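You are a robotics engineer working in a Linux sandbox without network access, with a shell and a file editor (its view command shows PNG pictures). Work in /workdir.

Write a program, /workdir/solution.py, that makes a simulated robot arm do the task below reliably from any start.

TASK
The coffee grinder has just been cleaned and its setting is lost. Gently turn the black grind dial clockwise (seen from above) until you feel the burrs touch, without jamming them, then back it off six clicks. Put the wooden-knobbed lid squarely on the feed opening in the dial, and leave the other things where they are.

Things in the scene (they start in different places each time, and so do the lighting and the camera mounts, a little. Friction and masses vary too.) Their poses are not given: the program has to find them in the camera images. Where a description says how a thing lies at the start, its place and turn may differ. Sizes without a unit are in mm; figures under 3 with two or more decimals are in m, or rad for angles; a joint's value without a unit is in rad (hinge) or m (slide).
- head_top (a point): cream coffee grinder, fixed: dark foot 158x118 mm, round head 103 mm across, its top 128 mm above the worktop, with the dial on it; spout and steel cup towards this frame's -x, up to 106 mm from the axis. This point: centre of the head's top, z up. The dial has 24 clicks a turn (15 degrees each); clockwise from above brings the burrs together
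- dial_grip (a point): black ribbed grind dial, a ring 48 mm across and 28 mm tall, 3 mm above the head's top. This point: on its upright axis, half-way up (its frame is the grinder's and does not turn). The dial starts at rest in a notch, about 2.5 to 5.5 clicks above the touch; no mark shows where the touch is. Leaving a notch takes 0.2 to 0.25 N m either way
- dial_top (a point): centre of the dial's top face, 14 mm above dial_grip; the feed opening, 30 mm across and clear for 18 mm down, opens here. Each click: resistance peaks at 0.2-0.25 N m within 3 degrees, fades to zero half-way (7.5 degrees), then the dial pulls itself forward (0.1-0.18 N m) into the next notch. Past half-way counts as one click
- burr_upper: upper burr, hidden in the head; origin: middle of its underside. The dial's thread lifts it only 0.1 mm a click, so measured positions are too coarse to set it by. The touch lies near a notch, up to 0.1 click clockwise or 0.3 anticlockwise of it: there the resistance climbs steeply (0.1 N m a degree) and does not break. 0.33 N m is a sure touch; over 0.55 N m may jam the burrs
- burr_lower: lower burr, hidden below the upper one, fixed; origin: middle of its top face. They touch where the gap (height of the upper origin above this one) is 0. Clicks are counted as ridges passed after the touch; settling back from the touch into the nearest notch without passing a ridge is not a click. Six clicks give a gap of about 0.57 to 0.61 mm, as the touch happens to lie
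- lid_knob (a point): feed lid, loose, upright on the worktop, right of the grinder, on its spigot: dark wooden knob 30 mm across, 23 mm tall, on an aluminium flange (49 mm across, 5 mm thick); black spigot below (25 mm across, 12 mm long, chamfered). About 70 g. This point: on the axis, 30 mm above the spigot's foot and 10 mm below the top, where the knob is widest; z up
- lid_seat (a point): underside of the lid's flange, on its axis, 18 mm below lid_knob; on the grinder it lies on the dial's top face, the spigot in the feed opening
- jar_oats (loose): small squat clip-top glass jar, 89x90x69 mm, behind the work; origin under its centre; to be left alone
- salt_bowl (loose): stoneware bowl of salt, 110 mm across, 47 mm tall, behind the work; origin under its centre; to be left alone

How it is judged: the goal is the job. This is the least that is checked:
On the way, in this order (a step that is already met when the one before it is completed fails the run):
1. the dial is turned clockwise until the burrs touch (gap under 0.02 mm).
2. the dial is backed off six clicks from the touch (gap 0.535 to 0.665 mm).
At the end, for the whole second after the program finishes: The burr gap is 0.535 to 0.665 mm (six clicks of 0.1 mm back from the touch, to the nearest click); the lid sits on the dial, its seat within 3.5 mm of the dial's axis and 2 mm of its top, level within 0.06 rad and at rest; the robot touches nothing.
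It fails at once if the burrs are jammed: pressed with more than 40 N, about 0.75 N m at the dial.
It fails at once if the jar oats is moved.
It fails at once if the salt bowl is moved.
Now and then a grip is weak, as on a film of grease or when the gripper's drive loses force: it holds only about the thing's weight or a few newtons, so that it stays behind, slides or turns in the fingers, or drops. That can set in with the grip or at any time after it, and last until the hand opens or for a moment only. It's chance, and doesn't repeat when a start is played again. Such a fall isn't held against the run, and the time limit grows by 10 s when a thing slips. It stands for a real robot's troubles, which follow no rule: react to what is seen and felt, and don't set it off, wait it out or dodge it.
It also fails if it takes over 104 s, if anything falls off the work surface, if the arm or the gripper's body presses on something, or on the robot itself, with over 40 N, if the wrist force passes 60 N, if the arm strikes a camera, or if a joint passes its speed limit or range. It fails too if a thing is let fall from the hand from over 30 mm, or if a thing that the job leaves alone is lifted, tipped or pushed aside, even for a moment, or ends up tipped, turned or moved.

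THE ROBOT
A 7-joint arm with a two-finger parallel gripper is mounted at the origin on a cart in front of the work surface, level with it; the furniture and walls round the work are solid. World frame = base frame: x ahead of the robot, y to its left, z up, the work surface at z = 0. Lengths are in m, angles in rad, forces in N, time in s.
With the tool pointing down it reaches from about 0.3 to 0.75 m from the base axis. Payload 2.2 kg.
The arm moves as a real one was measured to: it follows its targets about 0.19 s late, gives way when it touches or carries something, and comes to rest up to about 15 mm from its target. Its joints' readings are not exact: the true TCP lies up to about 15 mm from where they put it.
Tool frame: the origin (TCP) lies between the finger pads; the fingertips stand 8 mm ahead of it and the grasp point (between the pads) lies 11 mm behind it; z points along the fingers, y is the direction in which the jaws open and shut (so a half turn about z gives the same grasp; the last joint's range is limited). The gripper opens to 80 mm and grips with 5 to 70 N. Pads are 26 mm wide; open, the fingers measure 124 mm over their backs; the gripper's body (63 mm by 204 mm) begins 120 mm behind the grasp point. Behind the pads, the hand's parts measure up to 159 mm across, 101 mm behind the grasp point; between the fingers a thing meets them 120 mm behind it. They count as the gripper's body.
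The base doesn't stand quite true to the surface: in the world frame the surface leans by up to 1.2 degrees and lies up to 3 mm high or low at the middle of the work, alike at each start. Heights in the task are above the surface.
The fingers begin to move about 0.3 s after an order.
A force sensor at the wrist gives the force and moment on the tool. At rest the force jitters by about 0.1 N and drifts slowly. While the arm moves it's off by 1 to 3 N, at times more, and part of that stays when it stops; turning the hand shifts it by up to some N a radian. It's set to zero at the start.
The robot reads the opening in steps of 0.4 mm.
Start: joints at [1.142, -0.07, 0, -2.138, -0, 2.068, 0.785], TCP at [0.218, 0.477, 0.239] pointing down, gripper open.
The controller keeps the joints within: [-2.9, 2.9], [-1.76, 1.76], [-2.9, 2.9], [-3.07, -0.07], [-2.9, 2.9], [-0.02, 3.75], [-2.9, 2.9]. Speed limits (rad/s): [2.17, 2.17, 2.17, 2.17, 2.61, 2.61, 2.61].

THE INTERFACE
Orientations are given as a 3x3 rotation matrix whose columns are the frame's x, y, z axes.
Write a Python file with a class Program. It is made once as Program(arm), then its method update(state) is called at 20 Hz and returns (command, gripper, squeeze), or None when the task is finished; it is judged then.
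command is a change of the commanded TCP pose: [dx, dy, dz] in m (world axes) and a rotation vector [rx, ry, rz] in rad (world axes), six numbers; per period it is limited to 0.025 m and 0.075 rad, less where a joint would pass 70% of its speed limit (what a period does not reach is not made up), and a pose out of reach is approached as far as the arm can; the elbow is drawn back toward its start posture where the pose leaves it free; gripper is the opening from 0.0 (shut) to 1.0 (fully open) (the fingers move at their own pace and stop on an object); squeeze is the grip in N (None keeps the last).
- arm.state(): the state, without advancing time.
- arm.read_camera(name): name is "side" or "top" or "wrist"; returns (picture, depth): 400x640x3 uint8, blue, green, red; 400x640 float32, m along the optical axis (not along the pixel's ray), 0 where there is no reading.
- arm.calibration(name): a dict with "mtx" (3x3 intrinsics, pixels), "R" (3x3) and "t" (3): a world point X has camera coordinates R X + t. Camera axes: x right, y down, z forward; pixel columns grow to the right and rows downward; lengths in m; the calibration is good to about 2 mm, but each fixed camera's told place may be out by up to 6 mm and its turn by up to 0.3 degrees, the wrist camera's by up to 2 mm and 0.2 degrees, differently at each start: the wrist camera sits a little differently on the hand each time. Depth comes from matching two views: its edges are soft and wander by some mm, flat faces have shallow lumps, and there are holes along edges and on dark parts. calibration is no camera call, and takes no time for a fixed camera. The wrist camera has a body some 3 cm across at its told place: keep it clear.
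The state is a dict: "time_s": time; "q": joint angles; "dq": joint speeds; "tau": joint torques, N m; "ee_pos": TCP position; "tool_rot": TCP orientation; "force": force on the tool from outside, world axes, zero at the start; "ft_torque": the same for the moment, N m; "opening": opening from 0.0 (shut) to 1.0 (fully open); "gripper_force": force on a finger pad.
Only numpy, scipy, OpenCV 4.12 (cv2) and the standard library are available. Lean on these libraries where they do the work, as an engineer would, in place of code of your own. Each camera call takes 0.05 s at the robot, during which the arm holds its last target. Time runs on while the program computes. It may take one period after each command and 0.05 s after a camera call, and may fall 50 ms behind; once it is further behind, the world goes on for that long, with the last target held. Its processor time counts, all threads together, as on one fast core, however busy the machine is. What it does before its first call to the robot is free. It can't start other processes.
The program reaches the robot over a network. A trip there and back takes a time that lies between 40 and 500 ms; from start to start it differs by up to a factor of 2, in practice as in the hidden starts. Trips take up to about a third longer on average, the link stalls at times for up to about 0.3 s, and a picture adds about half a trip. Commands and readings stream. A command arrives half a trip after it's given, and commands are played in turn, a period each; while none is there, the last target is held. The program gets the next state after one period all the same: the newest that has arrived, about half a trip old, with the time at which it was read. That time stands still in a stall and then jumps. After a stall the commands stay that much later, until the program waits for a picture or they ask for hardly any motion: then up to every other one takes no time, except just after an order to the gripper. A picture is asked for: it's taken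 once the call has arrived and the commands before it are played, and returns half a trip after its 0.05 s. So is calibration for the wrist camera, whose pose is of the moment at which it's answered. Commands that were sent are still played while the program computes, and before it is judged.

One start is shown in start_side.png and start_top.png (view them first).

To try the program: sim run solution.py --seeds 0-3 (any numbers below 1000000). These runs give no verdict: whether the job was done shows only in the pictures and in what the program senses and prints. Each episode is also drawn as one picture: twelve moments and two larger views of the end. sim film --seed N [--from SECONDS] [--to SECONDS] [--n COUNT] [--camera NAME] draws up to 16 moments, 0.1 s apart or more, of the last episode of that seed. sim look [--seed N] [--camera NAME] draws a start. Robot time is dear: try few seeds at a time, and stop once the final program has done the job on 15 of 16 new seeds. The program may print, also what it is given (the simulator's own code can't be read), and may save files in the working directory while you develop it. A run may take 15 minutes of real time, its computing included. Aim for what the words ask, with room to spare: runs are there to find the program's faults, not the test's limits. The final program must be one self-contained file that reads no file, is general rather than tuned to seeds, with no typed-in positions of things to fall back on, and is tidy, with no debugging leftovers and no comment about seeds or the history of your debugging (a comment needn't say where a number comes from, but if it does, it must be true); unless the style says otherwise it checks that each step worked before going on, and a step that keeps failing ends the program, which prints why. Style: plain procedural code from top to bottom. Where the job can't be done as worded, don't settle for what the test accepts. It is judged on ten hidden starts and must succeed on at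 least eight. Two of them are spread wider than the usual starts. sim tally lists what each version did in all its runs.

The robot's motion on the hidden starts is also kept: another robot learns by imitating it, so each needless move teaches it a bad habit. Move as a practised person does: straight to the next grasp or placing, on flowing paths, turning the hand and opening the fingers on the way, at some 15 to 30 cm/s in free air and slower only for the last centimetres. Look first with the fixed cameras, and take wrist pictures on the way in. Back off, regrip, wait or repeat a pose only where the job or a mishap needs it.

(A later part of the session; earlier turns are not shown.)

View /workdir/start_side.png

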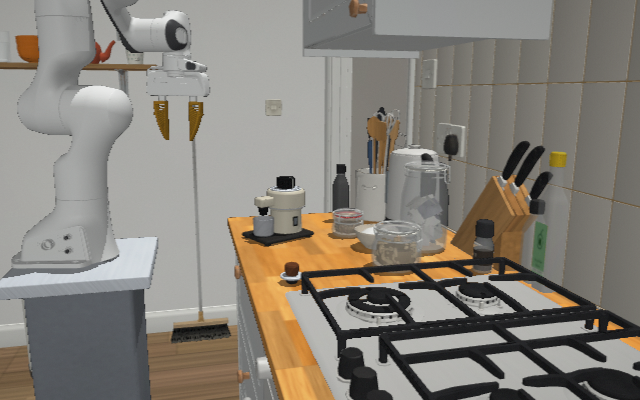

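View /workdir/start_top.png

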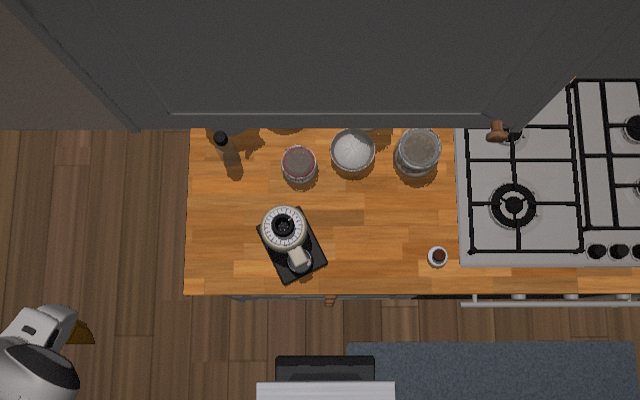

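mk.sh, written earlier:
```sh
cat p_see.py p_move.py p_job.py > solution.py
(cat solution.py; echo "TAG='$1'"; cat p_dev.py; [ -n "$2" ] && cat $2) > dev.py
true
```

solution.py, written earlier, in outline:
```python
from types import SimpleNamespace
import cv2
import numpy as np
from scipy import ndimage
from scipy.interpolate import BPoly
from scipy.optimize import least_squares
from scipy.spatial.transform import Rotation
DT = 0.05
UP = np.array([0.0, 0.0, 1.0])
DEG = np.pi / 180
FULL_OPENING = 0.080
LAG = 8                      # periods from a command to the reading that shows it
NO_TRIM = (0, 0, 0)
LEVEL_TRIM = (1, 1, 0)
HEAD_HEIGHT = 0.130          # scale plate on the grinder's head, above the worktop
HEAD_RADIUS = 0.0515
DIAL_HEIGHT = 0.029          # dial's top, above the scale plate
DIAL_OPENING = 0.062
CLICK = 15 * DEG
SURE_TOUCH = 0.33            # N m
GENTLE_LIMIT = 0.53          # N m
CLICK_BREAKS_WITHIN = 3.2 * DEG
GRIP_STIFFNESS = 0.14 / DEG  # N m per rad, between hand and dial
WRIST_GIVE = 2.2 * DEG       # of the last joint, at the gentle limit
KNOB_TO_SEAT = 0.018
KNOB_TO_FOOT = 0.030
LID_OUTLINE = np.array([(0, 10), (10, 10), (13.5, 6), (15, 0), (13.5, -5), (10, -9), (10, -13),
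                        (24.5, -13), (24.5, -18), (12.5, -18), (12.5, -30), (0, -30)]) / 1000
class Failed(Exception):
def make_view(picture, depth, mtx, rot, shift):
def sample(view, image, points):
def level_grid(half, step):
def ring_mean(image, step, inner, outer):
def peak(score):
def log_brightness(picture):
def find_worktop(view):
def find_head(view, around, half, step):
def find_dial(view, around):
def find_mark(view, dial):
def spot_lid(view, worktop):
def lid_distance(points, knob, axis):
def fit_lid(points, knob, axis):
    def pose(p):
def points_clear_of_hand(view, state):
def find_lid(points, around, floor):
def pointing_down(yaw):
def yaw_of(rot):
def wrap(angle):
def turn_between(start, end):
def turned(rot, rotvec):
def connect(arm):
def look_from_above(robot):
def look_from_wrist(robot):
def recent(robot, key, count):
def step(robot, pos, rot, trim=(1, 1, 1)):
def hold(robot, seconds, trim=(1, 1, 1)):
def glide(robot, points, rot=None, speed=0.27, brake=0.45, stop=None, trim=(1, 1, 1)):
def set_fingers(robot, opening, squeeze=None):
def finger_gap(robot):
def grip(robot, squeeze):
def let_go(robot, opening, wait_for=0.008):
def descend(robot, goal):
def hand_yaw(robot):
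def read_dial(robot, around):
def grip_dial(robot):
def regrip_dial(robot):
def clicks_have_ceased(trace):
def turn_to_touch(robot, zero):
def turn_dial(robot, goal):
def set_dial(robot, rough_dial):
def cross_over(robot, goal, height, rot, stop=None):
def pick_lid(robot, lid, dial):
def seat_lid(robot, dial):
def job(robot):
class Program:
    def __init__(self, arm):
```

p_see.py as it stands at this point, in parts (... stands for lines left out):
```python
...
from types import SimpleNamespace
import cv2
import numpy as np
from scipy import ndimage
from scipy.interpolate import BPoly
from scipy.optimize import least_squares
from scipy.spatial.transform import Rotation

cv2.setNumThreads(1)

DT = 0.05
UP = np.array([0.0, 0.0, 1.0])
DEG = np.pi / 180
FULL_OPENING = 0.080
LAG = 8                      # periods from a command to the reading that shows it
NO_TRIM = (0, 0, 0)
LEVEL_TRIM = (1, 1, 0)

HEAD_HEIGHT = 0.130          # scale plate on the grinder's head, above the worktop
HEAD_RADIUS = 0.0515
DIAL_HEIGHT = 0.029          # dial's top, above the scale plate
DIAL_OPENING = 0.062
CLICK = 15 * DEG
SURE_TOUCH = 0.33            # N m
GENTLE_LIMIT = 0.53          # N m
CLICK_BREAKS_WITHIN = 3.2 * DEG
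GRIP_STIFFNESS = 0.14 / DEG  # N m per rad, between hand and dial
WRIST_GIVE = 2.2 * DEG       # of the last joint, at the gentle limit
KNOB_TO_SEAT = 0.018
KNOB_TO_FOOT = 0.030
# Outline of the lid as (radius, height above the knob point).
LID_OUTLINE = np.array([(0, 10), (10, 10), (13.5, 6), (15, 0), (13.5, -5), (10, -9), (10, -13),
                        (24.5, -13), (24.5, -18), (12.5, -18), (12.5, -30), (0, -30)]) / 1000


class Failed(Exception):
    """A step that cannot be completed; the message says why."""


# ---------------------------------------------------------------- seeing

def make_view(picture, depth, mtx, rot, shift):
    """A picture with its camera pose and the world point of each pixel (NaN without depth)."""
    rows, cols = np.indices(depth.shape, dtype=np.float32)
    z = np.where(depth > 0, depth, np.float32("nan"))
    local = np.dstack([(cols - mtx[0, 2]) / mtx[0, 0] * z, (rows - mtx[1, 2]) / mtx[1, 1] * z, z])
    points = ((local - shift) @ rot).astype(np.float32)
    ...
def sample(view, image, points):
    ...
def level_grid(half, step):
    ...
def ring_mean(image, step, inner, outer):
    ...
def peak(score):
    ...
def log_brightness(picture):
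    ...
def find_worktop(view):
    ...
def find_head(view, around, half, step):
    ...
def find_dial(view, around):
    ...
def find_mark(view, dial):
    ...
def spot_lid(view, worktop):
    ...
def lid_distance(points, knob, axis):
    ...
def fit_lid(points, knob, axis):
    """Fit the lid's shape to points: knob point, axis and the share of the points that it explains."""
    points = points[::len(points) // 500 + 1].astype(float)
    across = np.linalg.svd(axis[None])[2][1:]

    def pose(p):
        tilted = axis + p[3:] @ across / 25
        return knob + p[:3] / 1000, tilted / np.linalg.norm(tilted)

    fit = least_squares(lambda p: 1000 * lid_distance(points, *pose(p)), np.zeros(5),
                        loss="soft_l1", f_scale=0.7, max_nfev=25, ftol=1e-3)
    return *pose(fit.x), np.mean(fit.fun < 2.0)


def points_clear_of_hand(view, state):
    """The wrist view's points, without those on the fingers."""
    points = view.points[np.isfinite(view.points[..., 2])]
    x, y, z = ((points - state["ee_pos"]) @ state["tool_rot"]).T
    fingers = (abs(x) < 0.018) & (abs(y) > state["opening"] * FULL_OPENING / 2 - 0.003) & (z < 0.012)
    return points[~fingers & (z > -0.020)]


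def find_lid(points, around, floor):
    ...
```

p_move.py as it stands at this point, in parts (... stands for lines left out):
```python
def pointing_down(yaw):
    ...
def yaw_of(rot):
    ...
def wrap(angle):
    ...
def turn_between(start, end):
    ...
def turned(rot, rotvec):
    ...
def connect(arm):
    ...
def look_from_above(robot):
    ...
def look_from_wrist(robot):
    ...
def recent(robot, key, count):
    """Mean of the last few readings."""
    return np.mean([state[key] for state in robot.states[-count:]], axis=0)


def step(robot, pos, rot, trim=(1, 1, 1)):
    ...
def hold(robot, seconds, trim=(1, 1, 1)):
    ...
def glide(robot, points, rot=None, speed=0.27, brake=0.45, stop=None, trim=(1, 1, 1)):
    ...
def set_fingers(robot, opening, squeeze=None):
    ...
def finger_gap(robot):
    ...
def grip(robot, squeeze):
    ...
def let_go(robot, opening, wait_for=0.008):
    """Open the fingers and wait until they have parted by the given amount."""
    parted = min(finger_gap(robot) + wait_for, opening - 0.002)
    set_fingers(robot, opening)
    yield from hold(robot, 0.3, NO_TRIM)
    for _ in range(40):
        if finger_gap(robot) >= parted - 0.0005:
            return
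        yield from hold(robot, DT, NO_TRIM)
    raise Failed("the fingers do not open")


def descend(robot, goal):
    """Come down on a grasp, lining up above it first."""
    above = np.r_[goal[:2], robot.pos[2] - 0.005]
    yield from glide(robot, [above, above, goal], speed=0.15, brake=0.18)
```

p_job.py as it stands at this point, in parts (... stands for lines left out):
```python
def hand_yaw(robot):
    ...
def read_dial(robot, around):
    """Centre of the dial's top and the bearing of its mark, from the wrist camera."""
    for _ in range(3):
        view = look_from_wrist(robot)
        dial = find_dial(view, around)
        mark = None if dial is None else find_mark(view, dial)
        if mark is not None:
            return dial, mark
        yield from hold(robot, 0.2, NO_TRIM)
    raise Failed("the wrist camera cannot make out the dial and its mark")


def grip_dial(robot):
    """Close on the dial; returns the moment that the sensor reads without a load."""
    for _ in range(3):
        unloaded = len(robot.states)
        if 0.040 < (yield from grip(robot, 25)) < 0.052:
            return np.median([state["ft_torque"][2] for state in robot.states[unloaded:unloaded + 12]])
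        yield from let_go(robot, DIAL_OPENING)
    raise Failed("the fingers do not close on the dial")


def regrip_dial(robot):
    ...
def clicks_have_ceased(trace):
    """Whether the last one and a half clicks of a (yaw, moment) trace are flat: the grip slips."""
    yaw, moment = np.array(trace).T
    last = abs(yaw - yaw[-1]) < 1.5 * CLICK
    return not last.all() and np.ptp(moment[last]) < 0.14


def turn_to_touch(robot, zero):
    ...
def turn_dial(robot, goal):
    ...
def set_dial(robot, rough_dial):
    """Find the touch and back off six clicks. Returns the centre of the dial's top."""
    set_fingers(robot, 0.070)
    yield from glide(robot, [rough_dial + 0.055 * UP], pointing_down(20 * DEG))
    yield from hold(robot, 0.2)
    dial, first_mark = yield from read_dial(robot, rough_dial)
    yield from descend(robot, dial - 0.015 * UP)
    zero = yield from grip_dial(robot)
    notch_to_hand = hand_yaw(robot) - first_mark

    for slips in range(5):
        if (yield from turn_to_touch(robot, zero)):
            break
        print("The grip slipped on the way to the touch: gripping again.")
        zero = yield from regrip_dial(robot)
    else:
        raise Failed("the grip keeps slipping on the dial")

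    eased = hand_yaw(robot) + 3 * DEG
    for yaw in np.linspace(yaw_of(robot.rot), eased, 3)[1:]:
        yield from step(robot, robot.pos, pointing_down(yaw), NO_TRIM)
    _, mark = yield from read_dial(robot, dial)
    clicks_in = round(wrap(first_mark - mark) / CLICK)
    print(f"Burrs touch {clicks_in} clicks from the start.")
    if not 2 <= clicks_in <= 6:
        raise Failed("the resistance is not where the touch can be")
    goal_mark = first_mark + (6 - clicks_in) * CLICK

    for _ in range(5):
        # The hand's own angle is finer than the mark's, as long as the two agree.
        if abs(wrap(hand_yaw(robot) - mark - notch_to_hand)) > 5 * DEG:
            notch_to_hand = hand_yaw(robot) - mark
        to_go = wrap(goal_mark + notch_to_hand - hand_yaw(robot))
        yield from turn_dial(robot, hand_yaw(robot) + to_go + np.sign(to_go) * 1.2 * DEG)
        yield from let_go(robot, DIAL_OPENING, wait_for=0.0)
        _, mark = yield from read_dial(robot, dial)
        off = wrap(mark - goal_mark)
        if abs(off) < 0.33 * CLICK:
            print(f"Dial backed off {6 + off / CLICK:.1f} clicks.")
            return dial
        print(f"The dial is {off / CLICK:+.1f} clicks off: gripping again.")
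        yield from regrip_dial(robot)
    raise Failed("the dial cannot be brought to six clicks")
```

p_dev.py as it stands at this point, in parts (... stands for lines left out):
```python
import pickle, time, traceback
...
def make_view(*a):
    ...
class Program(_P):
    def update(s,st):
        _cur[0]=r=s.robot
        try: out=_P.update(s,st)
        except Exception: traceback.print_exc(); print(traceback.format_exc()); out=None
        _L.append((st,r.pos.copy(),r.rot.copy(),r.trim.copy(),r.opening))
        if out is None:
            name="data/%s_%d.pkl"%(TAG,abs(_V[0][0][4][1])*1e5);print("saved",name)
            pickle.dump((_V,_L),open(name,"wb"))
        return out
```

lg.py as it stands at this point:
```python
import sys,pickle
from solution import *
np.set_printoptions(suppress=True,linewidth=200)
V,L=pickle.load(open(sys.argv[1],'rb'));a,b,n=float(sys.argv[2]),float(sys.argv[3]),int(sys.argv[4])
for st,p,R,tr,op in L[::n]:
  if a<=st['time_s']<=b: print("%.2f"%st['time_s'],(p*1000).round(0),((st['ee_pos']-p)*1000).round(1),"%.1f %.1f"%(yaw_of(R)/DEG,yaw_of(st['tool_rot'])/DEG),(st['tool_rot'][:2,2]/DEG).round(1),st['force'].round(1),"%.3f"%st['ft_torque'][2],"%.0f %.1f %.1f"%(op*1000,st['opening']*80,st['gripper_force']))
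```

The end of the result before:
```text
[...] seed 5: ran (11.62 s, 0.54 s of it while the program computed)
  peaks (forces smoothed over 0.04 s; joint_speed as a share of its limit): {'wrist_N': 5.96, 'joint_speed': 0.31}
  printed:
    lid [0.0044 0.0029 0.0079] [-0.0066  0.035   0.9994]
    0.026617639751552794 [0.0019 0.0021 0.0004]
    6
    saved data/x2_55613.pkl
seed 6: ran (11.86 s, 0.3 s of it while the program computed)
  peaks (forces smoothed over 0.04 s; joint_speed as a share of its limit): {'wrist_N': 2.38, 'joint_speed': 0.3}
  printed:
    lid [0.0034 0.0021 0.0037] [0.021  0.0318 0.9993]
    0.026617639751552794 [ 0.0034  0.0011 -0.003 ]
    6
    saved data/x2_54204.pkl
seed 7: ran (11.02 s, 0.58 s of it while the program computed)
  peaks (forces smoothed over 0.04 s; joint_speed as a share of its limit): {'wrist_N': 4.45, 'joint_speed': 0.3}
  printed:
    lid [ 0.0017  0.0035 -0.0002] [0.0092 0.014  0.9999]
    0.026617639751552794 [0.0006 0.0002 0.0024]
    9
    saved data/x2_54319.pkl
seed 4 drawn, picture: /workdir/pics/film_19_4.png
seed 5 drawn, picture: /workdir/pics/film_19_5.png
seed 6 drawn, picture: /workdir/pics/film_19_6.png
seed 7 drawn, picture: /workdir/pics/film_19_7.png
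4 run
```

```bash
cd /workdir; python3 - <<'E'
import cv2,numpy as np
cv2.imwrite('a.png',np.vstack([cv2.imread('pics/film_19_%d.png'%i)[675:] for i in range(4,8)]))
E
for f in data/x2*; do python3 lg.py $f 5 20 4 | awk '{print}' | tail -22 | head -14; echo; done | cut -c1-130
```

View /workdir/a.png

```text
5.88 [ 496. -138.   39.] [ 3.2 -0.3 -2.4] 30.0 29.8 [-0.8 -0.2] [ 0.8 -0.8  0.2] 0.038 0 50.3 0.0
6.08 [ 496. -138.   39.] [ 3.4  0.7 -2.9] 30.0 29.8 [-0.7  0. ] [ 0.3 -0.1  0.6] 0.037 0 30.7 0.2
6.28 [ 496. -138.   54.] [  3.6   1.1 -18.1] 30.0 29.7 [-0.7  0.2] [ 0.1 -0.6  2.5] 0.025 0 26.6 20.0
6.47 [ 496. -136.   93.] [  3.7  -0.9 -56.8] 30.0 29.7 [-0.6  0.3] [ 0.7 -0.8 -0.7] 0.015 50 26.6 20.0
6.67 [ 496. -125.  146.] [   7.2  -13.8 -100.6] 30.0 30.3 [ 0.1 -0. ] [ 0.7 -1.  -1.7] 0.007 50 26.6 20.0
6.88 [496. -92. 187.] [   7.2  -44.5 -105.4] 30.0 30.6 [0.1 0.1] [ 0.9 -1.8 -1.3] 0.026 50 26.6 20.0
7.08 [496. -42. 207.] [  7.8 -80.7 -68.4] 30.0 30.6 [0.3 0.5] [-0.2 -0.9  1. ] 0.009 50 42.1 0.0
7.28 [496.  11. 215.] [  5.6 -99.3 -30.2] 30.0 30.5 [0.8 0.8] [ 0.6 -1.9  1.1] 0.023 50 49.9 0.0
7.47 [496.  65. 217.] [   4.4 -100.8  -10.7] 30.0 30.7 [0.9 0.8] [ 1.9 -1.8  0.3] 0.028 50 49.9 0.0
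7.67 [496. 118. 216.] [  2.5 -98.7  -3.8] 30.0 30.9 [0.9 0.4] [ 1.6 -0.4  0. ] 0.023 50 49.9 0.0
7.88 [496. 155. 213.] [ -2.4 -83.8  -0.8] 30.0 31.1 [0.9 0.1] [ 1.  -0.6  1.1] 0.024 50 49.9 0.0
8.07 [496. 175. 209.] [ -9.8 -54.2   4.2] 30.0 31.1 [ 1.1 -0.2] [ 0.2 -1.3 -0.2] 0.015 50 49.9 0.0
8.28 [496. 176. 207.] [-11.7 -19.6   6.2] 30.0 31.1 [ 1.2 -0.1] [ 0.6  0.4 -0.1] 0.020 50 49.9 0.0
8.47 [489. 156. 210.] [-3.4 16.4  0. ] 29.3 31.0 [0.9 0.1] [0.3 0.4 0.2] 0.025 50 49.9 0.0

5.17 [454. -81.  38.] [ 0.3 -1.1  4.5] 30.0 29.9 [-0.7 -0.6] [ 0.  -1.  -0.5] -0.013 0 62.1 0.0
5.36 [454. -81.  38.] [ 0.1 -1.1  2.8] 30.0 29.9 [-0.7 -0.6] [-0.2 -0.8 -0.1] -0.016 0 62.1 0.0
5.56 [454. -81.  38.] [ 0.3 -0.7  2.6] 30.0 29.8 [-0.7 -0.5] [-0.3 -0.5 -0.2] 0.015 0 52.1 0.0
5.77 [454. -81.  38.] [0.6 0.  2.4] 30.0 29.9 [-0.7 -0.4] [-0.1 -0.8  0.2] 0.003 0 31.4 0.0
5.97 [454. -81.  53.] [  0.7   0.2 -12.7] 30.0 29.8 [-0.6 -0.3] [-1.  -0.4  4.6] 0.005 0 26.6 20.0
6.17 [454. -80.  92.] [  0.8  -0.8 -51.4] 30.0 29.8 [-0.6 -0.2] [ 0.  -0.6 -1. ] 0.005 0 26.6 20.0
6.36 [455. -73. 145.] [  3.6  -6.7 -94.6] 30.0 30.0 [-0.  -0.1] [-0.6 -0.1 -1.6] -0.020 50 26.6 20.0
6.57 [460. -50. 193.] [  2.5 -26.7 -99.3] 30.0 30.5 [-0.3  0.3] [-0.1 -0.6 -1.1] 0.010 50 26.6 20.0
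6.76 [470.  -4. 219.] [ -4.3 -62.1 -68.1] 30.0 30.6 [0.  0.7] [ 0.2 -3.1  0.1] -0.010 50 31.8 0.0
6.97 [481.  48. 225.] [-12.  -84.1 -24.2] 30.0 30.6 [0.8 0.7] [-1.  -1.7  2.4] 0.001 50 48.8 0.0
7.16 [490.  93. 224.] [-15.3 -84.4  -3. ] 30.0 30.9 [ 1.3 -0. ] [-0.3 -0.8  0.4] -0.015 50 49.9 0.0
7.36 [496. 120. 221.] [-14.6 -60.8   5.9] 30.0 31.2 [ 1.7 -0.5] [0.9 0.7 0.1] 0.019 50 49.9 0.0
7.56 [498. 129. 216.] [-10.1 -29.9   7.8] 30.0 31.3 [ 1.6 -0.7] [0.5 0.2 0.4] -0.014 50 49.9 0.0
7.77 [494. 121. 217.] [-2.1 -1.   0.6] 29.8 31.2 [ 1.1 -0.7] [ 0.5  0.  -0.1] -0.012 50 49.9 0.0

5.66 [ 511. -164.   37.] [-1.5  0.   5.5] 30.0 29.9 [-0.8 -0.6] [ 0.5 -0.6 -0.8] 0.002 0 62.1 0.0
5.86 [ 511. -164.   37.] [-1.3  0.   0.4] 30.0 29.8 [-0.8 -0.5] [ 0.9 -0.5  0.3] -0.001 0 62.1 0.0
6.06 [ 511. -164.   37.] [0.3 0.5 0.6] 30.0 29.8 [-0.6 -0.2] [ 1.3 -0.2  0. ] -0.018 0 60.3 0.0
6.26 [ 511. -164.   37.] [1.3 1.3 0.6] 30.0 29.7 [-0.5  0.1] [ 1.  -0.2 -0.1] -0.006 0 42.1 0.0
6.46 [ 511. -164.   39.] [ 1.9  2.1 -1.1] 30.0 29.7 [-0.4  0.3] [0.4 0.  1.4] -0.020 0 26.6 20.0
6.66 [ 511. -164.   60.] [  2.3   1.8 -22.2] 30.0 29.7 [-0.4  0.5] [-1.5  0.6  5.4] 0.006 0 26.6 20.0
6.86 [ 511. -161.  105.] [  2.8  -0.9 -66.7] 30.0 29.9 [-0.3  0.5] [ 0.9  0.1 -1.3] -0.007 50 26.6 20.0
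7.06 [ 511. -149.  157.] [   8.5  -16.8 -108.1] 30.0 30.5 [0.3 0. ] [ 0.7 -0.1 -1.4] 0.002 50 26.6 20.0
7.26 [ 511. -112.  195.] [  12.1  -51.9 -106.1] 30.0 30.6 [0.2 0.1] [ 1.2 -1.9 -0.9] 0.019 50 27.7 3.6
7.46 [510. -61. 210.] [ 13.7 -90.2 -62.8] 30.0 30.6 [0.5 0.5] [ 1.9 -2.4  0.9] -0.023 50 45.5 0.0
7.66 [510.  -7. 214.] [  11.9 -108.5  -21.7] 30.0 30.5 [0.9 0.7] [ 0.3 -0.8  1. ] -0.012 50 49.9 0.0
7.86 [509.  39. 212.] [ 10.9 -99.5  -2.2] 30.0 30.7 [1.  0.8] [ 1.1 -0.7  0.3] -0.015 50 49.9 0.0
8.06 [509.  66. 208.] [  5.9 -70.6   2.5] 30.0 30.9 [0.8 0.7] [1.9 0.7 0.2] 0.007 50 49.9 0.0
8.26 [509.  74. 204.] [ -0.7 -33.4   4.6] 30.0 31.0 [0.4 0.5] [ 1.6  1.7 -0.2] -0.025 50 49.9 0.0

5.01 [ 423. -132.   34.] [-2.4  1.3 11.7] 30.0 29.9 [-0.4 -0.3] [-0.3  1.4 -0.8] -0.005 0 62.1 0.0
5.21 [ 423. -132.   34.] [-1.9 -0.3  3.9] 30.0 29.9 [-0.6 -0.4] [ 0.3  1.2 -0.5] -0.015 0 62.1 0.0
5.41 [ 423. -132.   34.] [-0.6 -1.2  2.9] 30.0 29.9 [-0.6 -0.4] [0.  1.2 0. ] 0.019 0 62.1 0.0
5.61 [ 423. -132.   34.] [ 0.4 -1.1  3.2] 30.0 29.9 [-0.6 -0.3] [0.1 1.2 0.2] -0.007 0 48.1 0.0
5.81 [ 423. -132.   34.] [ 0.5 -0.5  2.7] 30.0 29.9 [-0.6 -0.3] [-0.2  1.5  0.7] -0.015 0 28.1 2.0
6.01 [ 423. -132.   49.] [  0.7  -0.4 -12.4] 30.0 29.9 [-0.5 -0.2] [-0.9  1.3  1.9] -0.019 0 26.6 20.0
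6.21 [ 423. -131.   88.] [  0.9  -1.2 -51.2] 30.0 29.8 [-0.5 -0.1] [-0.3  1.4 -1.2] 0.000 50 26.6 20.0
6.41 [ 425. -126.  142.] [  4.8  -7.  -95.5] 30.0 30.1 [ 0.  -0.1] [ 0.9  0.9 -2.4] 0.003 50 26.6 20.0
6.61 [ 432. -108.  191.] [   2.3  -24.1 -106.3] 30.0 30.6 [-0.4  0.3] [ 0.1  0.7 -1.9] 0.001 50 27.7 3.3
6.81 [448. -65. 218.] [ -9.1 -58.9 -73.3] 30.0 30.6 [0.  0.7] [-1.3  1.4 -1.1] -0.008 50 45.5 0.0
7.01 [465. -17. 222.] [-21.1 -82.4 -26. ] 30.0 30.7 [0.7 0.6] [0.7 0.3 1.6] -0.028 50 49.9 0.0
7.20 [477.  15. 219.] [-21.  -74.8   0.2] 30.0 30.9 [ 1.3 -0.4] [-0.3  0.4  0.3] -0.009 50 49.9 0.0
7.41 [482.  30. 214.] [-14.  -41.4   8.8] 30.0 31.3 [ 1.6 -0.9] [ 0.2  1.7 -0.4] -0.005 50 49.9 0.0
7.61 [481.  28. 213.] [ -5.2 -12.5   4.5] 29.9 31.3 [ 1.1 -0.9] [0.2 1.9 0.5] -0.010 50 49.9 0.0
```

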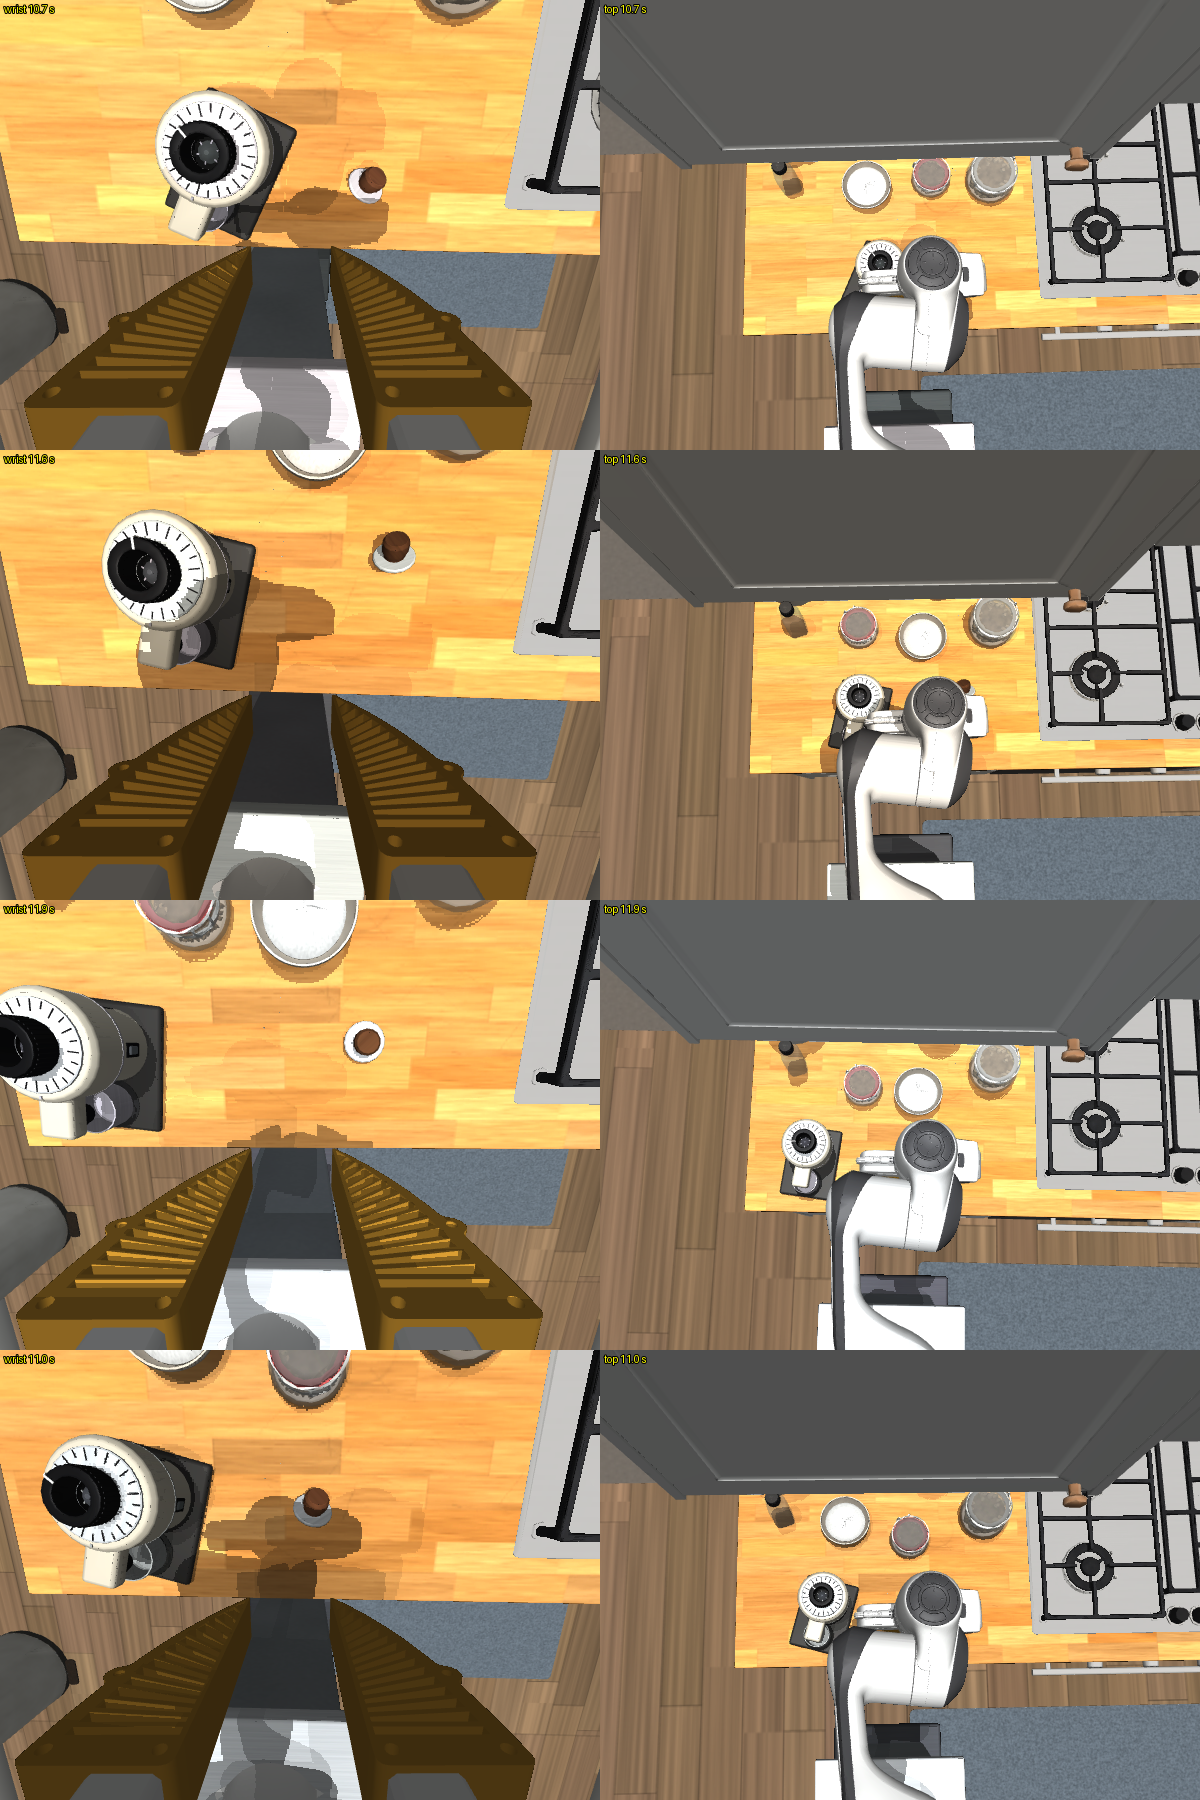

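```bash
cd /workdir; python3 - <<'E'
s=open('p_see.py').read()
a=s.index('DT = 0.05');b=s.index('class Failed')
s=s[:a]+'''DT = 0.05
LAG = 8                      # periods from a command to the reading that shows it
DEG = np.pi / 180
UP = np.array([0.0, 0.0, 1.0])
FULL_TRIM, LEVEL_TRIM, NO_TRIM = (1, 1, 1), (1, 1, 0), (0, 0, 0)
FULL_OPENING = 0.080
WORK_OPENING = 0.062
YAW_RANGE = (-105 * DEG, 185 * DEG)   # of the hand over the worktop, short of the last joint's limits

HEAD_HEIGHT = 0.130          # scale plate on the grinder's head, above the worktop
HEAD_RADIUS = 0.0515
DIAL_HEIGHT = 0.029          # dial's top, above the scale plate
CLICK = 15 * DEG
CLICKS_BACK = 6
SURE_TOUCH = 0.33            # N m
TOUCH_DWELL = 0.9            # s; a click gives way sooner than this
GRIP_STIFFNESS = 0.17 / DEG  # N m per rad, between hand and dial
WRIST_GIVE = 2.1 * DEG       # of the last joint while it pushes on the dial

KNOB_TO_SEAT = 0.018
KNOB_TO_FOOT = 0.030
# Outline of the lid as (radius, height above the knob point).
LID_OUTLINE = np.array([(0, 10), (12.5, 10), (15, 6), (15, 0), (13.5, -5), (10, -9), (10, -13),
                        (24.5, -13), (24.5, -18), (12.5, -18), (12.5, -30), (0, -30)]) / 1000


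'''+s[b:]
a=s.index('def points_clear_of_hand')
s=s[:a]+'''def clear_of_hand(view, state):
    """Mask of the wrist view's pixels that have a depth and are not on the fingers."""
    x, y, z = ((view.points - state["ee_pos"]) @ state["tool_rot"]).transpose(2, 0, 1)
    fingers = (abs(x) < 0.018) & (abs(y) > state["opening"] * FULL_OPENING / 2 - 0.003) & (z < 0.012)
    return ~fingers & (z > -0.020)


def find_lid(view, state, around, reach, floor):
    """The lid's knob point and axis, within reach of a point and above a height, or None.

    Brown patches above the floor are tried as the knob, upright first and then leaning."""
    usable = (clear_of_hand(view, state) & (view.points[..., 2] > floor)
              & (np.linalg.norm(view.points - around, axis=2) < reach + 0.03))
    blue, green, red = cv2.blur(view.picture, (3, 3)).astype(np.float32).transpose(2, 0, 1)
    brown = (usable & (red > 1.45 * blue + 3) & (red > 1.2 * green)).astype(np.uint8)
    brown = cv2.morphologyEx(brown, cv2.MORPH_CLOSE, np.ones((3, 3), np.uint8))
    brown = cv2.morphologyEx(brown, cv2.MORPH_OPEN, np.ones((7, 7), np.uint8))
    _, labels, stats, _ = cv2.connectedComponentsWithStats(brown)
    points = view.points[usable]
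    for label in 1 + np.argsort(-stats[1:, cv2.CC_STAT_AREA])[:4]:
        knob = np.median(view.points[usable & (labels == label)], axis=0) - 0.009 * view.rot[2] * -1
        near = points[(np.linalg.norm(points - knob, axis=1) < 0.038) & (points[:, 2] > knob[2] - 0.022)]
        if len(near) < 150:
            continue
        best = fit_lid(near, knob, UP)
        if best.share < 0.85:
            leaning = [np.array([np.cos(a), np.sin(a), 1]) / np.sqrt(2) for a in np.arange(4) * np.pi / 2]
            best = max([best] + [fit_lid(near, knob, axis) for axis in leaning], key=lambda fit: fit.share)
        if best.share > 0.7 and np.linalg.norm(best.knob - around) < reach:
            return best
    return None
'''
s=s.replace("- 0.009 * view.rot[2] * -1","+ 0.009 * view.rot[2]")
s=s.replace("    return *pose(fit.x), np.mean(fit.fun < 2.0)","    best_knob, best_axis = pose(fit.x)\n    return SimpleNamespace(knob=best_knob, axis=best_axis, share=np.mean(fit.fun < 2.0))")
open('p_see.py','w').write(s)
E
cat > p_move.py <<'E'


# ---------------------------------------------------------------- moving

def hand_rotation(yaw, lean):
    """The hand pointing down, turned by yaw, its wrist leaning away from the camera's side."""
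    return Rotation.from_euler("ZY", [yaw, -lean]).as_matrix() @ np.diag([1.0, -1.0, -1.0])


def bearing(vector):
    return np.arctan2(vector[1], vector[0])


def wrap(angle):
    return (angle + np.pi) % (2 * np.pi) - np.pi


def connect(arm):
    """What the program keeps about the robot: its readings, its aim and the wrist camera's mount."""
    camera = arm.calibration("wrist")
    state = arm.state()
    pos, rot = state["ee_pos"].copy(), state["tool_rot"].copy()
    return SimpleNamespace(
        arm=arm, state=state, states=[state] * 3,
        pos=pos, yaw=bearing(rot[:, 0]), lean=0.0, opening=FULL_OPENING, squeeze=20.0,
        aims=[pos] * (LAG + 4), trim=np.zeros(3), sent_pos=pos, sent_rot=rot,
        mtx=camera["mtx"], mount_rot=camera["R"] @ rot, mount_shift=camera["R"] @ pos + camera["t"])


def look_from_above(robot):
    camera = robot.arm.calibration("top")
    return make_view(*robot.arm.read_camera("top"), camera["mtx"], camera["R"], camera["t"])


def look_from_wrist(robot):
    picture, depth = robot.arm.read_camera("wrist")
    robot.state = robot.arm.state()
    robot.aims = [robot.pos] * len(robot.aims)
    rot = robot.mount_rot @ robot.state["tool_rot"].T
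    return make_view(picture, depth, robot.mtx, rot, robot.mount_shift - rot @ robot.state["ee_pos"])


def recent(robot, key, count):
    """Mean of the last few readings."""
    return np.mean([state[key] for state in robot.states[-count:]], axis=0)


def hand_yaw(robot):
    return bearing(robot.state["tool_rot"][:, 0])


def finger_gap(robot):
    return robot.state["opening"] * FULL_OPENING


def step(robot, trim):
    """Send the present aim for one period.

    Along the given axes the arm's standing error is trimmed away, where aim and hand are both slow."""
    robot.aims = robot.aims[1:] + [robot.pos]
    now, before = robot.states[-1], robot.states[-3]
    if now["time_s"] > robot.states[-2]["time_s"]:
        speed = (now["ee_pos"] - before["ee_pos"]) / (now["time_s"] - before["time_s"])
        unrest = ((robot.pos - robot.aims[0]) / 0.012) ** 2 + (speed / 0.015) ** 2
        error = np.clip(robot.aims[-1 - LAG] - now["ee_pos"], -0.008, 0.008)
        robot.trim = np.clip(robot.trim + 1.7 * DT * error * trim / (1 + unrest), -0.015, 0.015)
    pos, rot = robot.pos + robot.trim, hand_rotation(robot.yaw, robot.lean)
    command = np.r_[pos - robot.sent_pos, Rotation.from_matrix(rot @ robot.sent_rot.T).as_rotvec()]
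    robot.sent_pos, robot.sent_rot = pos, rot
    yield command


def hold(robot, seconds, trim=FULL_TRIM):
    for _ in range(round(seconds / DT)):
        yield from step(robot, trim)


def glide(robot, points, angles=None, speed=0.27, brake=0.45, stop=None, trim=FULL_TRIM):
    """Follow the Bezier curve from the present aim by these points, turning to (yaw, lean) on the way.

    Returns False if stop() cut it short."""
    start = np.array([robot.yaw, robot.lean])
    turn = np.zeros(2) if angles is None else np.array(angles) - start
    curve = BPoly(np.array([robot.pos, *points])[:, None], [0, 1])(np.linspace(0, 1, 100))
    along = np.r_[0, np.cumsum(np.linalg.norm(np.diff(curve, axis=0), axis=1))]
    length = max(along[-1], np.hypot(0.33 * turn[0], 0.6 * turn[1]), 1e-4)
    done, pace = 0.0, 0.0
    while done < length:
        pace = min(pace + 0.6 * DT, speed, np.sqrt(2 * brake * (length - done)) - brake * DT / 2)
        pace = max(pace, 0.008)
        done = min(done + pace * DT, length)
        share = done / length
        robot.pos = np.array([np.interp(share * along[-1], along, axis) for axis in curve.T])
        robot.yaw, robot.lean = start + turn * share * share * (3 - 2 * share)
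        yield from step(robot, trim)
        if stop is not None and stop():
            return False
    return True


def descend(robot, goal):
    """Come down on a grasp, lining up above it first."""
    free = recent(robot, "force", 3)
    above = np.r_[goal[:2], robot.pos[2] - 0.005]
    if not (yield from glide(robot, [above, above, goal], speed=0.15, brake=0.18,
                             stop=lambda: np.linalg.norm(robot.state["force"] - free) > 12)):
        yield from glide(robot, [robot.state["ee_pos"] + 0.03 * UP])
        raise Failed("the fingers met something on the way down to a grasp")


def grip(robot, squeeze):
    """Close the fingers and return the gap that they stopped at."""
    start = finger_gap(robot)
    robot.opening, robot.squeeze = 0.0, squeeze
    yield from hold(robot, 0.5)
    for _ in range(50):
        yield from step(robot, NO_TRIM)
        now, before = robot.states[-1], robot.states[-4]
        still = now["time_s"] - before["time_s"] > 0.12 and before["opening"] == now["opening"]
        if now["gripper_force"] > 0.7 * squeeze or (still and finger_gap(robot) < start - 0.004):
            break
    return finger_gap(robot)


def let_go(robot, beyond):
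    """Open the fingers and wait until their gap has passed a width."""
    robot.opening = WORK_OPENING
    for _ in range(50):
        if finger_gap(robot) > beyond:
            return
        yield from step(robot, NO_TRIM)
    raise Failed("the fingers do not open")
E
cat > p_job.py <<'E'


# ---------------------------------------------------------------- the dial

def read_dial(robot, around):
    """Centre of the dial's top and the bearing of its mark, from the wrist camera."""
    for _ in range(3):
        view = look_from_wrist(robot)
        dial = find_dial(view, around)
        mark = None if dial is None else find_mark(view, dial)
        if mark is not None:
            return dial, mark
        yield from hold(robot, 0.2, NO_TRIM)
    raise Failed("the wrist camera cannot make out the dial and its mark")


def grip_dial(robot):
    """Close on the dial; returns the moment that the sensor read just before, without a load."""
    for _ in range(3):
        first = len(robot.states)
        gap = yield from grip(robot, 25)
        if 0.040 < gap < 0.052:
            return np.median([state["ft_torque"][2] for state in robot.states[first:first + 10]])
        yield from let_go(robot, 0.058)
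    raise Failed("the fingers do not close on the dial")


def regrip_dial(robot):
    """After a slip: open, swing the hand back if it needs room to turn, and grip afresh."""
    yield from let_go(robot, 0.056)
    yield from glide(robot, [robot.pos], (np.clip(robot.yaw, -25 * DEG, 60 * DEG), 0))
    return (yield from grip_dial(robot))


def clicks_have_ceased(trace):
    """Whether the last one and a half clicks of a (yaw, moment) trace are flat: the grip slips."""
    yaw, moment = np.array(trace).T
    last = abs(yaw - yaw[-1]) < 1.5 * CLICK
    return not last.all() and np.ptp(moment[last]) < 0.14


def firm_push(trace):
    """A moment somewhat above that of the clicks felt so far in a clockwise (yaw, moment) trace."""
    yaw, moment = np.array(trace).T
    if yaw[0] - yaw[-1] < 1.1 * CLICK:
        return 0.48
    return np.clip(moment[yaw - yaw[-1] > 0.6 * CLICK].max() + 0.06, 0.43, 0.50)


def turn_to_touch(robot, zero, known_free):
    """Turn clockwise until the resistance stands up to a firm push. False if the grip slips.

    A stiff click can resist more than SURE_TOUCH too, but only for a moment. The aim leads the
    hand by no more than builds up the push, so late readings cannot lead to a jam; from there on
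    it only creeps. The first known_free radians cannot hold the touch."""
    trace, last_easy = [], robot.state["time_s"]
    for _ in range(round(30 / DT)):
        now, hand = robot.state["time_s"], hand_yaw(robot)
        moment = recent(robot, "ft_torque", 2)[2] - zero
        trace.append((hand, moment))
        push, turned = firm_push(trace), trace[0][0] - hand
        if moment < SURE_TOUCH:
            last_easy = now
        stands = now - last_easy > TOUCH_DWELL and moment > push - 0.01
        if turned >= known_free and (stands or moment > 0.54):
            print(f"Touch felt at {moment:.2f} N m.")
            return True
        if clicks_have_ceased(trace):
            return False
        if turned > 8 * CLICK or moment > 0.62:
            break
        lead = WRIST_GIVE + (push - (robot.state["ft_torque"][2] - zero)) / GRIP_STIFFNESS
        robot.yaw -= np.clip((robot.yaw - hand + lead) / (2 * DT), 0.5 * DEG, 13 * DEG) * DT
        yield from step(robot, NO_TRIM)
    yield from let_go(robot, 0.050)
    raise Failed("the dial does not turn and stop as described, so the touch was not found")


def turn_dial(robot, goal):
    """Turn the hand to a yaw, through the clicks; stops early if the grip slips."""
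    pace, trace = 0.0, []
    while abs(goal - robot.yaw) > 1e-6:
        trace.append((hand_yaw(robot), robot.state["ft_torque"][2]))
        if clicks_have_ceased(trace):
            return
        pace = min(pace + 90 * DEG * DT, 25 * DEG, np.sqrt(2 * 50 * DEG * abs(goal - robot.yaw)))
        robot.yaw += np.clip(goal - robot.yaw, -pace * DT, pace * DT)
        yield from step(robot, NO_TRIM)


def set_dial(robot, rough_dial):
    """Find the touch and back off from it. Returns the centre of the dial's top, with the hand open."""
    robot.opening = 0.070
    yield from glide(robot, [rough_dial + 0.055 * UP], (20 * DEG, 0))
    yield from hold(robot, 0.2)
    dial, first_mark = yield from read_dial(robot, rough_dial)
    yield from descend(robot, dial - 0.015 * UP)
    zero = yield from grip_dial(robot)
    hand_to_mark = first_mark - hand_yaw(robot)

    for slips in range(5):
        if (yield from turn_to_touch(robot, zero, 0 if slips else 1.5 * CLICK)):
            break
        print("The grip slipped on the way to the touch: gripping again.")
        zero = yield from regrip_dial(robot)
    else:
        raise Failed("the grip keeps slipping on the dial")

    # Ease off the burrs and see by the mark which notch the touch lies at.
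    for robot.yaw in np.linspace(robot.yaw, hand_yaw(robot) + 3 * DEG, 4)[1:]:
        yield from step(robot, NO_TRIM)
    _, mark = yield from read_dial(robot, dial)
    clicks_in = round(wrap(first_mark - mark) / CLICK)
    print(f"The burrs touch {clicks_in} clicks from where the dial stood.")
    if not 2 <= clicks_in <= 6:
        yield from let_go(robot, 0.050)
        raise Failed("the resistance is not where the touch can be")
    goal_mark = first_mark + (CLICKS_BACK - clicks_in) * CLICK

    # The hand's own angle is finer than the mark's, so it is used if nothing has slipped.
    if not slips and abs(wrap(hand_yaw(robot) + hand_to_mark - mark)) < 5 * DEG:
        mark = hand_yaw(robot) + hand_to_mark
    for _ in range(5):
        to_go = wrap(goal_mark - mark)
        yield from turn_dial(robot, hand_yaw(robot) + to_go + np.sign(to_go) * 1.2 * DEG)
        yield from hold(robot, 0.1, NO_TRIM)
        robot.opening = WORK_OPENING
        yield from hold(robot, 0.3, NO_TRIM)
        _, mark = yield from read_dial(robot, dial)
        off = wrap(mark - goal_mark) / CLICK
        if abs(off) < 0.33:
            print(f"The mark shows the dial backed off by {CLICKS_BACK + off:.1f} clicks.")
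            yield from let_go(robot, 0.048)
            return dial
        print(f"The dial is {off:+.1f} clicks off: gripping again.")
        yield from regrip_dial(robot)
    raise Failed("the dial cannot be brought to its setting")
E
cat > p_lid.py <<'E'


# ---------------------------------------------------------------- the lid

def cross_to(robot, scene, goal, angles, stop=None):
    """Sweep up, across and down on the goal, high enough for the grinder if it is near the way."""
    way = np.linspace(robot.pos, goal, 20)
    height = way[:, 2].max()
    if np.linalg.norm((way - scene.dial)[:, :2], axis=1).min() < 0.15:
        height = max(height, scene.dial[2] + 0.06)
    up, over = np.r_[robot.pos[:2], height], np.r_[goal[:2], height]
    return (yield from glide(robot, [up, 0.9 * up + 0.1 * over, over, goal], angles, stop=stop))


def tilt_of(lid):
    return np.arccos(lid.axis[2])


def is_seated(lid, dial):
    offset = lid.knob - KNOB_TO_SEAT * lid.axis - dial
    return np.hypot(*offset[:2]) < 0.005 and abs(offset[2]) < 0.002 and tilt_of(lid) < 0.06


def grasp_yaw(robot, scene, lid):
    """The yaw that keeps the hand clear of other things; a leaning lid must lean to the camera's side."""
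    if tilt_of(lid) > 0.25:
        wish = wrap(bearing(lid.axis) - np.mean(YAW_RANGE)) + np.mean(YAW_RANGE)
        yaws = np.clip(wish + np.arange(-15, 16, 5) * DEG, *YAW_RANGE)
    else:
        wish = np.clip(robot.yaw, -30 * DEG, 30 * DEG)
        yaws = wish + np.arange(-70, 91, 10) * DEG
    offset = scene.obstacles - lid.knob
    offset = offset[(offset[:, 2] > -0.010) & (np.hypot(offset[:, 0], offset[:, 1]) < 0.13)]

    def cost(yaw):
        x, y, z = (offset @ hand_rotation(yaw, 0)).T
        fingers = (abs(x) < 0.028) & (abs(y) < 0.070)
        body = (abs(x) < 0.047) & (abs(y) < 0.117) & (z < -0.095)
        return np.count_nonzero(fingers | body) + 5 * abs(yaw - wish)

    return min(yaws, key=cost)


def pick_lid(robot, scene, lid):
    """Go to the lid, look at it closely and grip its knob. False if it is not caught."""
    if tilt_of(lid) > 60 * DEG:
        raise Failed("the lid lies knob down, and cannot be gripped by its knob")
    for _ in range(2):
        yaw = grasp_yaw(robot, scene, lid)
        yield from cross_to(robot, scene, lid.knob + 0.055 * UP, (yaw, 0))
        yield from hold(robot, 0.2)
        lid = find_lid(look_from_wrist(robot), robot.state, lid.knob, 0.05, lid.knob[2] - 0.020)
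        if lid is None:
            return False
        if abs(lid.axis @ robot.state["tool_rot"][:, 1]) < 0.3:
            break
    # On a leaning lid the fingers keep away from the flange's raised side.
    yield from descend(robot, lid.knob + lid.axis * [0.010, 0.010, 0.001])
    robot.lid_lean = lean_to_right(robot, lid)
    return 0.020 < (yield from grip(robot, 20)) < 0.034


def lean_to_right(robot, lid):
    """The hand's lean that would stand the lid upright, were it held as it is now."""
    forward, _, down = lid.axis @ robot.state["tool_rot"]
    lean = np.arctan2(forward, -down)
    return min(lean, 55 * DEG) if lean > 0.2 else 0.0


def seat_lid(robot, scene):
    """Carry the gripped lid to the dial and lower it until it rests. False if it leaves the hand."""
    def lost():
        return finger_gap(robot) < 0.016

    lean = robot.lid_lean
    yaw = bearing(scene.dial) if lean else np.clip(robot.yaw, -60 * DEG, 90 * DEG)
    hover = scene.dial + 0.050 * UP
    if not (yield from cross_to(robot, scene, hover, (yaw, lean), lost)):
        return False

    for _ in range(5):
        yield from hold(robot, 0.3)
        view = look_from_wrist(robot)
        hand = robot.state["ee_pos"]
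        lid = find_lid(view, robot.state, hand, 0.025, scene.dial[2] + 0.006)
        if lid is None or lost():
            return False
        dial = find_dial(view, scene.dial)
        scene.dial = scene.dial if dial is None else dial
        if abs(lean_to_right(robot, lid) - robot.lean) > 0.15:
            print("The lid has turned in the fingers: righting it.")
            yield from glide(robot, [hover], (bearing(scene.dial), lean_to_right(robot, lid)))
            continue

        seated = scene.dial + KNOB_TO_SEAT * UP + hand - lid.knob
        above = np.r_[seated[:2], robot.pos[2] - 0.002]
        free = recent(robot, "force", 4)[2]

        def landed():
            return recent(robot, "force", 2)[2] - free > 3 or lost()

        yield from glide(robot, [above, above, seated - 0.006 * UP], speed=0.028, stop=landed, trim=LEVEL_TRIM)
        for _ in range(30):
            if landed():
                break
            robot.pos = robot.pos - 0.0002 * UP
            yield from step(robot, LEVEL_TRIM)
        if lost():
            return False
        if robot.state["ee_pos"][2] - seated[2] < 0.005:
            robot.pos = np.r_[robot.pos[:2], max(robot.pos[2], seated[2] - 0.004)]
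            return True
        print("The spigot stands on the rim: lifting it to aim again.")
        yield from glide(robot, [np.r_[robot.pos[:2], hover[2]]])
    raise Failed("the lid's spigot does not enter the feed opening")


def search_lid(robot, scene):
    """Find a lid that got away: from where the hand is, then from above each end of its way."""
    robot.opening = WORK_OPENING
    lookouts = [np.r_[place[0] - 0.05, place[1], scene.dial[2] + 0.08] for place in (scene.lid_place, scene.dial)]
    lookouts.sort(key=lambda lookout: np.linalg.norm(lookout - robot.pos))
    for lookout in [None, *lookouts]:
        if lookout is not None:
            yield from cross_to(robot, scene, lookout, (0, 0))
        yield from hold(robot, 0.5)
        lid = find_lid(look_from_wrist(robot), robot.state, robot.pos, 0.40, scene.worktop + 0.008)
        if lid is not None:
            return lid
    raise Failed("the lid cannot be found with its knob up")


def put_lid_on(robot, scene):
    lid = SimpleNamespace(knob=scene.lid_place, axis=UP)
    for _ in range(5):
        if not (yield from pick_lid(robot, scene, lid)):
            print("The lid was not caught: looking for it.")
            yield from let_go(robot, 0.040)
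            lid = None
        elif not (yield from seat_lid(robot, scene)):
            print("The lid slipped from the fingers: looking for it.")
            lid = None
        else:
            yield from let_go(robot, 0.030)
            yield from glide(robot, [robot.pos + 0.045 * UP], trim=NO_TRIM)
            yield from hold(robot, 0.2, NO_TRIM)
            view = look_from_wrist(robot)
            dial = find_dial(view, scene.dial)
            scene.dial = scene.dial if dial is None else dial
            lid = find_lid(view, robot.state, scene.dial, 0.06, scene.dial[2] + 0.002)
        if lid is None:
            lid = yield from search_lid(robot, scene)
        if is_seated(lid, scene.dial):
            print("The lid sits on the dial.")
            return
    raise Failed("the lid could not be seated")


# ---------------------------------------------------------------- the job

def job(robot):
    for _ in range(3):
        view = look_from_above(robot)
        worktop = find_worktop(view)
        head = find_head(view, worktop + HEAD_HEIGHT * UP, 0.4, 0.004)
        lid = spot_lid(view, worktop)
        if head is not None and lid is not None:
            break
    else:
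        raise Failed("the top camera does not show both the grinder and the lid")

    dial = yield from set_dial(robot, head + DIAL_HEIGHT * UP)

    # The dial, seen by both cameras, ties the top camera's picture to the arm's own readings.
    shift = dial - DIAL_HEIGHT * UP - head
    points = view.points[view.points[..., 2] > worktop[2] + 0.015]
    obstacles = points[np.linalg.norm(points - lid, axis=1) > 0.04] + shift
    scene = SimpleNamespace(dial=dial, lid_place=lid + shift, obstacles=obstacles,
                            worktop=dial[2] - DIAL_HEIGHT - HEAD_HEIGHT)
    yield from put_lid_on(robot, scene)
E
sed -i 's/r.rot.copy()/r.sent_rot.copy()/' p_dev.py
sed -i 's/^np.set_printoptions/yaw_of=lambda R:bearing(R[:,0])\nnp.set_printoptions/' lg.py; for f in pl.py pl2.py t4.py; do sed -i 's/^from solution import \*/from solution import *\nyaw_of=lambda R:bearing(R[:,0])/' $f; done
sh mk.sh r3
cat > t7.py <<'E'
from solution import *
import pickle,glob,sys,time
np.set_printoptions(suppress=True,linewidth=200,precision=3)
for f in sorted(glob.glob('data/r[12]*')+glob.glob('data/x2*')):
    V,L=pickle.load(open(f,'rb'));print(f)
    for a,st in (V[-2:] if 'x2' in f else V[-3:]):
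        v=make_view(*a);t=time.time();l=find_lid(v,st,st['ee_pos'],.4,.016);print('  ',l,round(time.time()-t,2))
E
OMP_NUM_THREADS=1 python3 t7.py
```

```text
data/r1_53159.pkl
   namespace(knob=array([0.509, 0.16 , 0.213]), axis=array([-0.01 ,  0.063,  0.998]), share=np.float64(0.9302325581395349)) 0.12
   namespace(knob=array([0.511, 0.158, 0.185]), axis=array([0.013, 0.059, 0.998]), share=np.float64(0.9190283400809717)) 0.07
   namespace(knob=array([0.51 , 0.157, 0.184]), axis=array([-0.007,  0.002,  1.   ]), share=np.float64(0.9075829383886256)) 0.64
data/r1_56542.pkl
   namespace(knob=array([0.502, 0.131, 0.21 ]), axis=array([ 0.011, -0.031,  0.999]), share=np.float64(0.9645390070921985)) 0.05
   namespace(knob=array([0.501, 0.136, 0.194]), axis=array([ 0.095, -0.023,  0.995]), share=np.float64(0.9551020408163265)) 0.11
   namespace(knob=array([0.502, 0.132, 0.184]), axis=array([-0.003,  0.004,  1.   ]), share=np.float64(0.9206349206349206)) 0.6
data/r2_53159.pkl
   namespace(knob=array([ 0.447, -0.235,  0.039]), axis=array([-0.004,  0.036,  0.999]), share=np.float64(0.8736141906873615)) 0.1
   namespace(knob=array([0.508, 0.157, 0.214]), axis=array([-0.057,  0.068,  0.996]), share=np.float64(0.9308755760368663)) 0.61
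   namespace(knob=array([0.513, 0.155, 0.184]), axis=array([-0.004,  0.014,  1.   ]), share=np.float64(0.9150743099787686)) 0.74
data/r2_54663.pkl
   namespace(knob=array([ 0.521, -0.2  ,  0.039]), axis=array([-0.011,  0.008,  1.   ]), share=np.float64(0.8796498905908097)) 0.08
   namespace(knob=array([0.501, 0.155, 0.216]), axis=array([ 0.009, -0.057,  0.998]), share=np.float64(0.9577114427860697)) 0.08
   namespace(knob=array([0.517, 0.157, 0.184]), axis=array([-0.019, -0.007,  1.   ]), share=np.float64(0.9133333333333333)) 0.7
data/r2_54960.pkl
   namespace(knob=array([ 0.479, -0.185,  0.037]), axis=array([0.001, 0.025, 1.   ]), share=np.float64(0.8623024830699775)) 0.1
   namespace(knob=array([0.499, 0.06 , 0.213]), axis=array([-0.025,  0.023,  0.999]), share=np.float64(0.9539170506912442)) 0.1
   namespace(knob=array([0.511, 0.062, 0.183]), axis=array([-0.018,  0.011,  1.   ]), share=np.float64(0.9008620689655172)) 0.11
data/r2_56542.pkl
   namespace(knob=array([ 0.448, -0.124,  0.037]), axis=array([0.007, 0.013, 1.   ]), share=np.float64(0.9004629629629629)) 0.09
   namespace(knob=array([0.507, 0.133, 0.22 ]), axis=array([-0.029, -0.005,  1.   ]), share=np.float64(0.9579158316633266)) 0.1
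   namespace(knob=array([0.504, 0.132, 0.184]), axis=array([-0.002,  0.011,  1.   ]), share=np.float64(0.9030837004405287)) 0.56
data/x2_54204.pkl
   namespace(knob=array([ 0.495, -0.138,  0.039]), axis=array([0.004, 0.019, 1.   ]), share=np.float64(0.8936605316973415)) 0.09
   namespace(knob=array([ 0.499, -0.13 ,  0.04 ]), axis=array([-0.004,  0.02 ,  1.   ]), share=np.float64(0.8294797687861272)) 0.48
data/x2_54319.pkl
   namespace(knob=array([ 0.453, -0.081,  0.038]), axis=array([-0.002,  0.017,  1.   ]), share=np.float64(0.8878923766816144)) 0.1
   namespace(knob=array([ 0.491, -0.07 ,  0.036]), axis=array([ 0.614, -0.194,  0.766]), share=np.float64(0.7851002865329513)) 0.45
data/x2_55613.pkl
   namespace(knob=array([ 0.511, -0.165,  0.037]), axis=array([-0.013,  0.017,  1.   ]), share=np.float64(0.8931451612903226)) 0.1
   namespace(knob=array([ 0.548, -0.158,  0.038]), axis=array([0.67 , 0.125, 0.732]), share=np.float64(0.7886977886977887)) 0.33
data/x2_56823.pkl
   namespace(knob=array([ 0.423, -0.132,  0.034]), axis=array([0.006, 0.009, 1.   ]), share=np.float64(0.918552036199095)) 0.09
   namespace(knob=array([ 0.458, -0.144,  0.031]), axis=array([ 0.569, -0.39 ,  0.724]), share=np.float64(0.8402625820568927)) 0.62
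```

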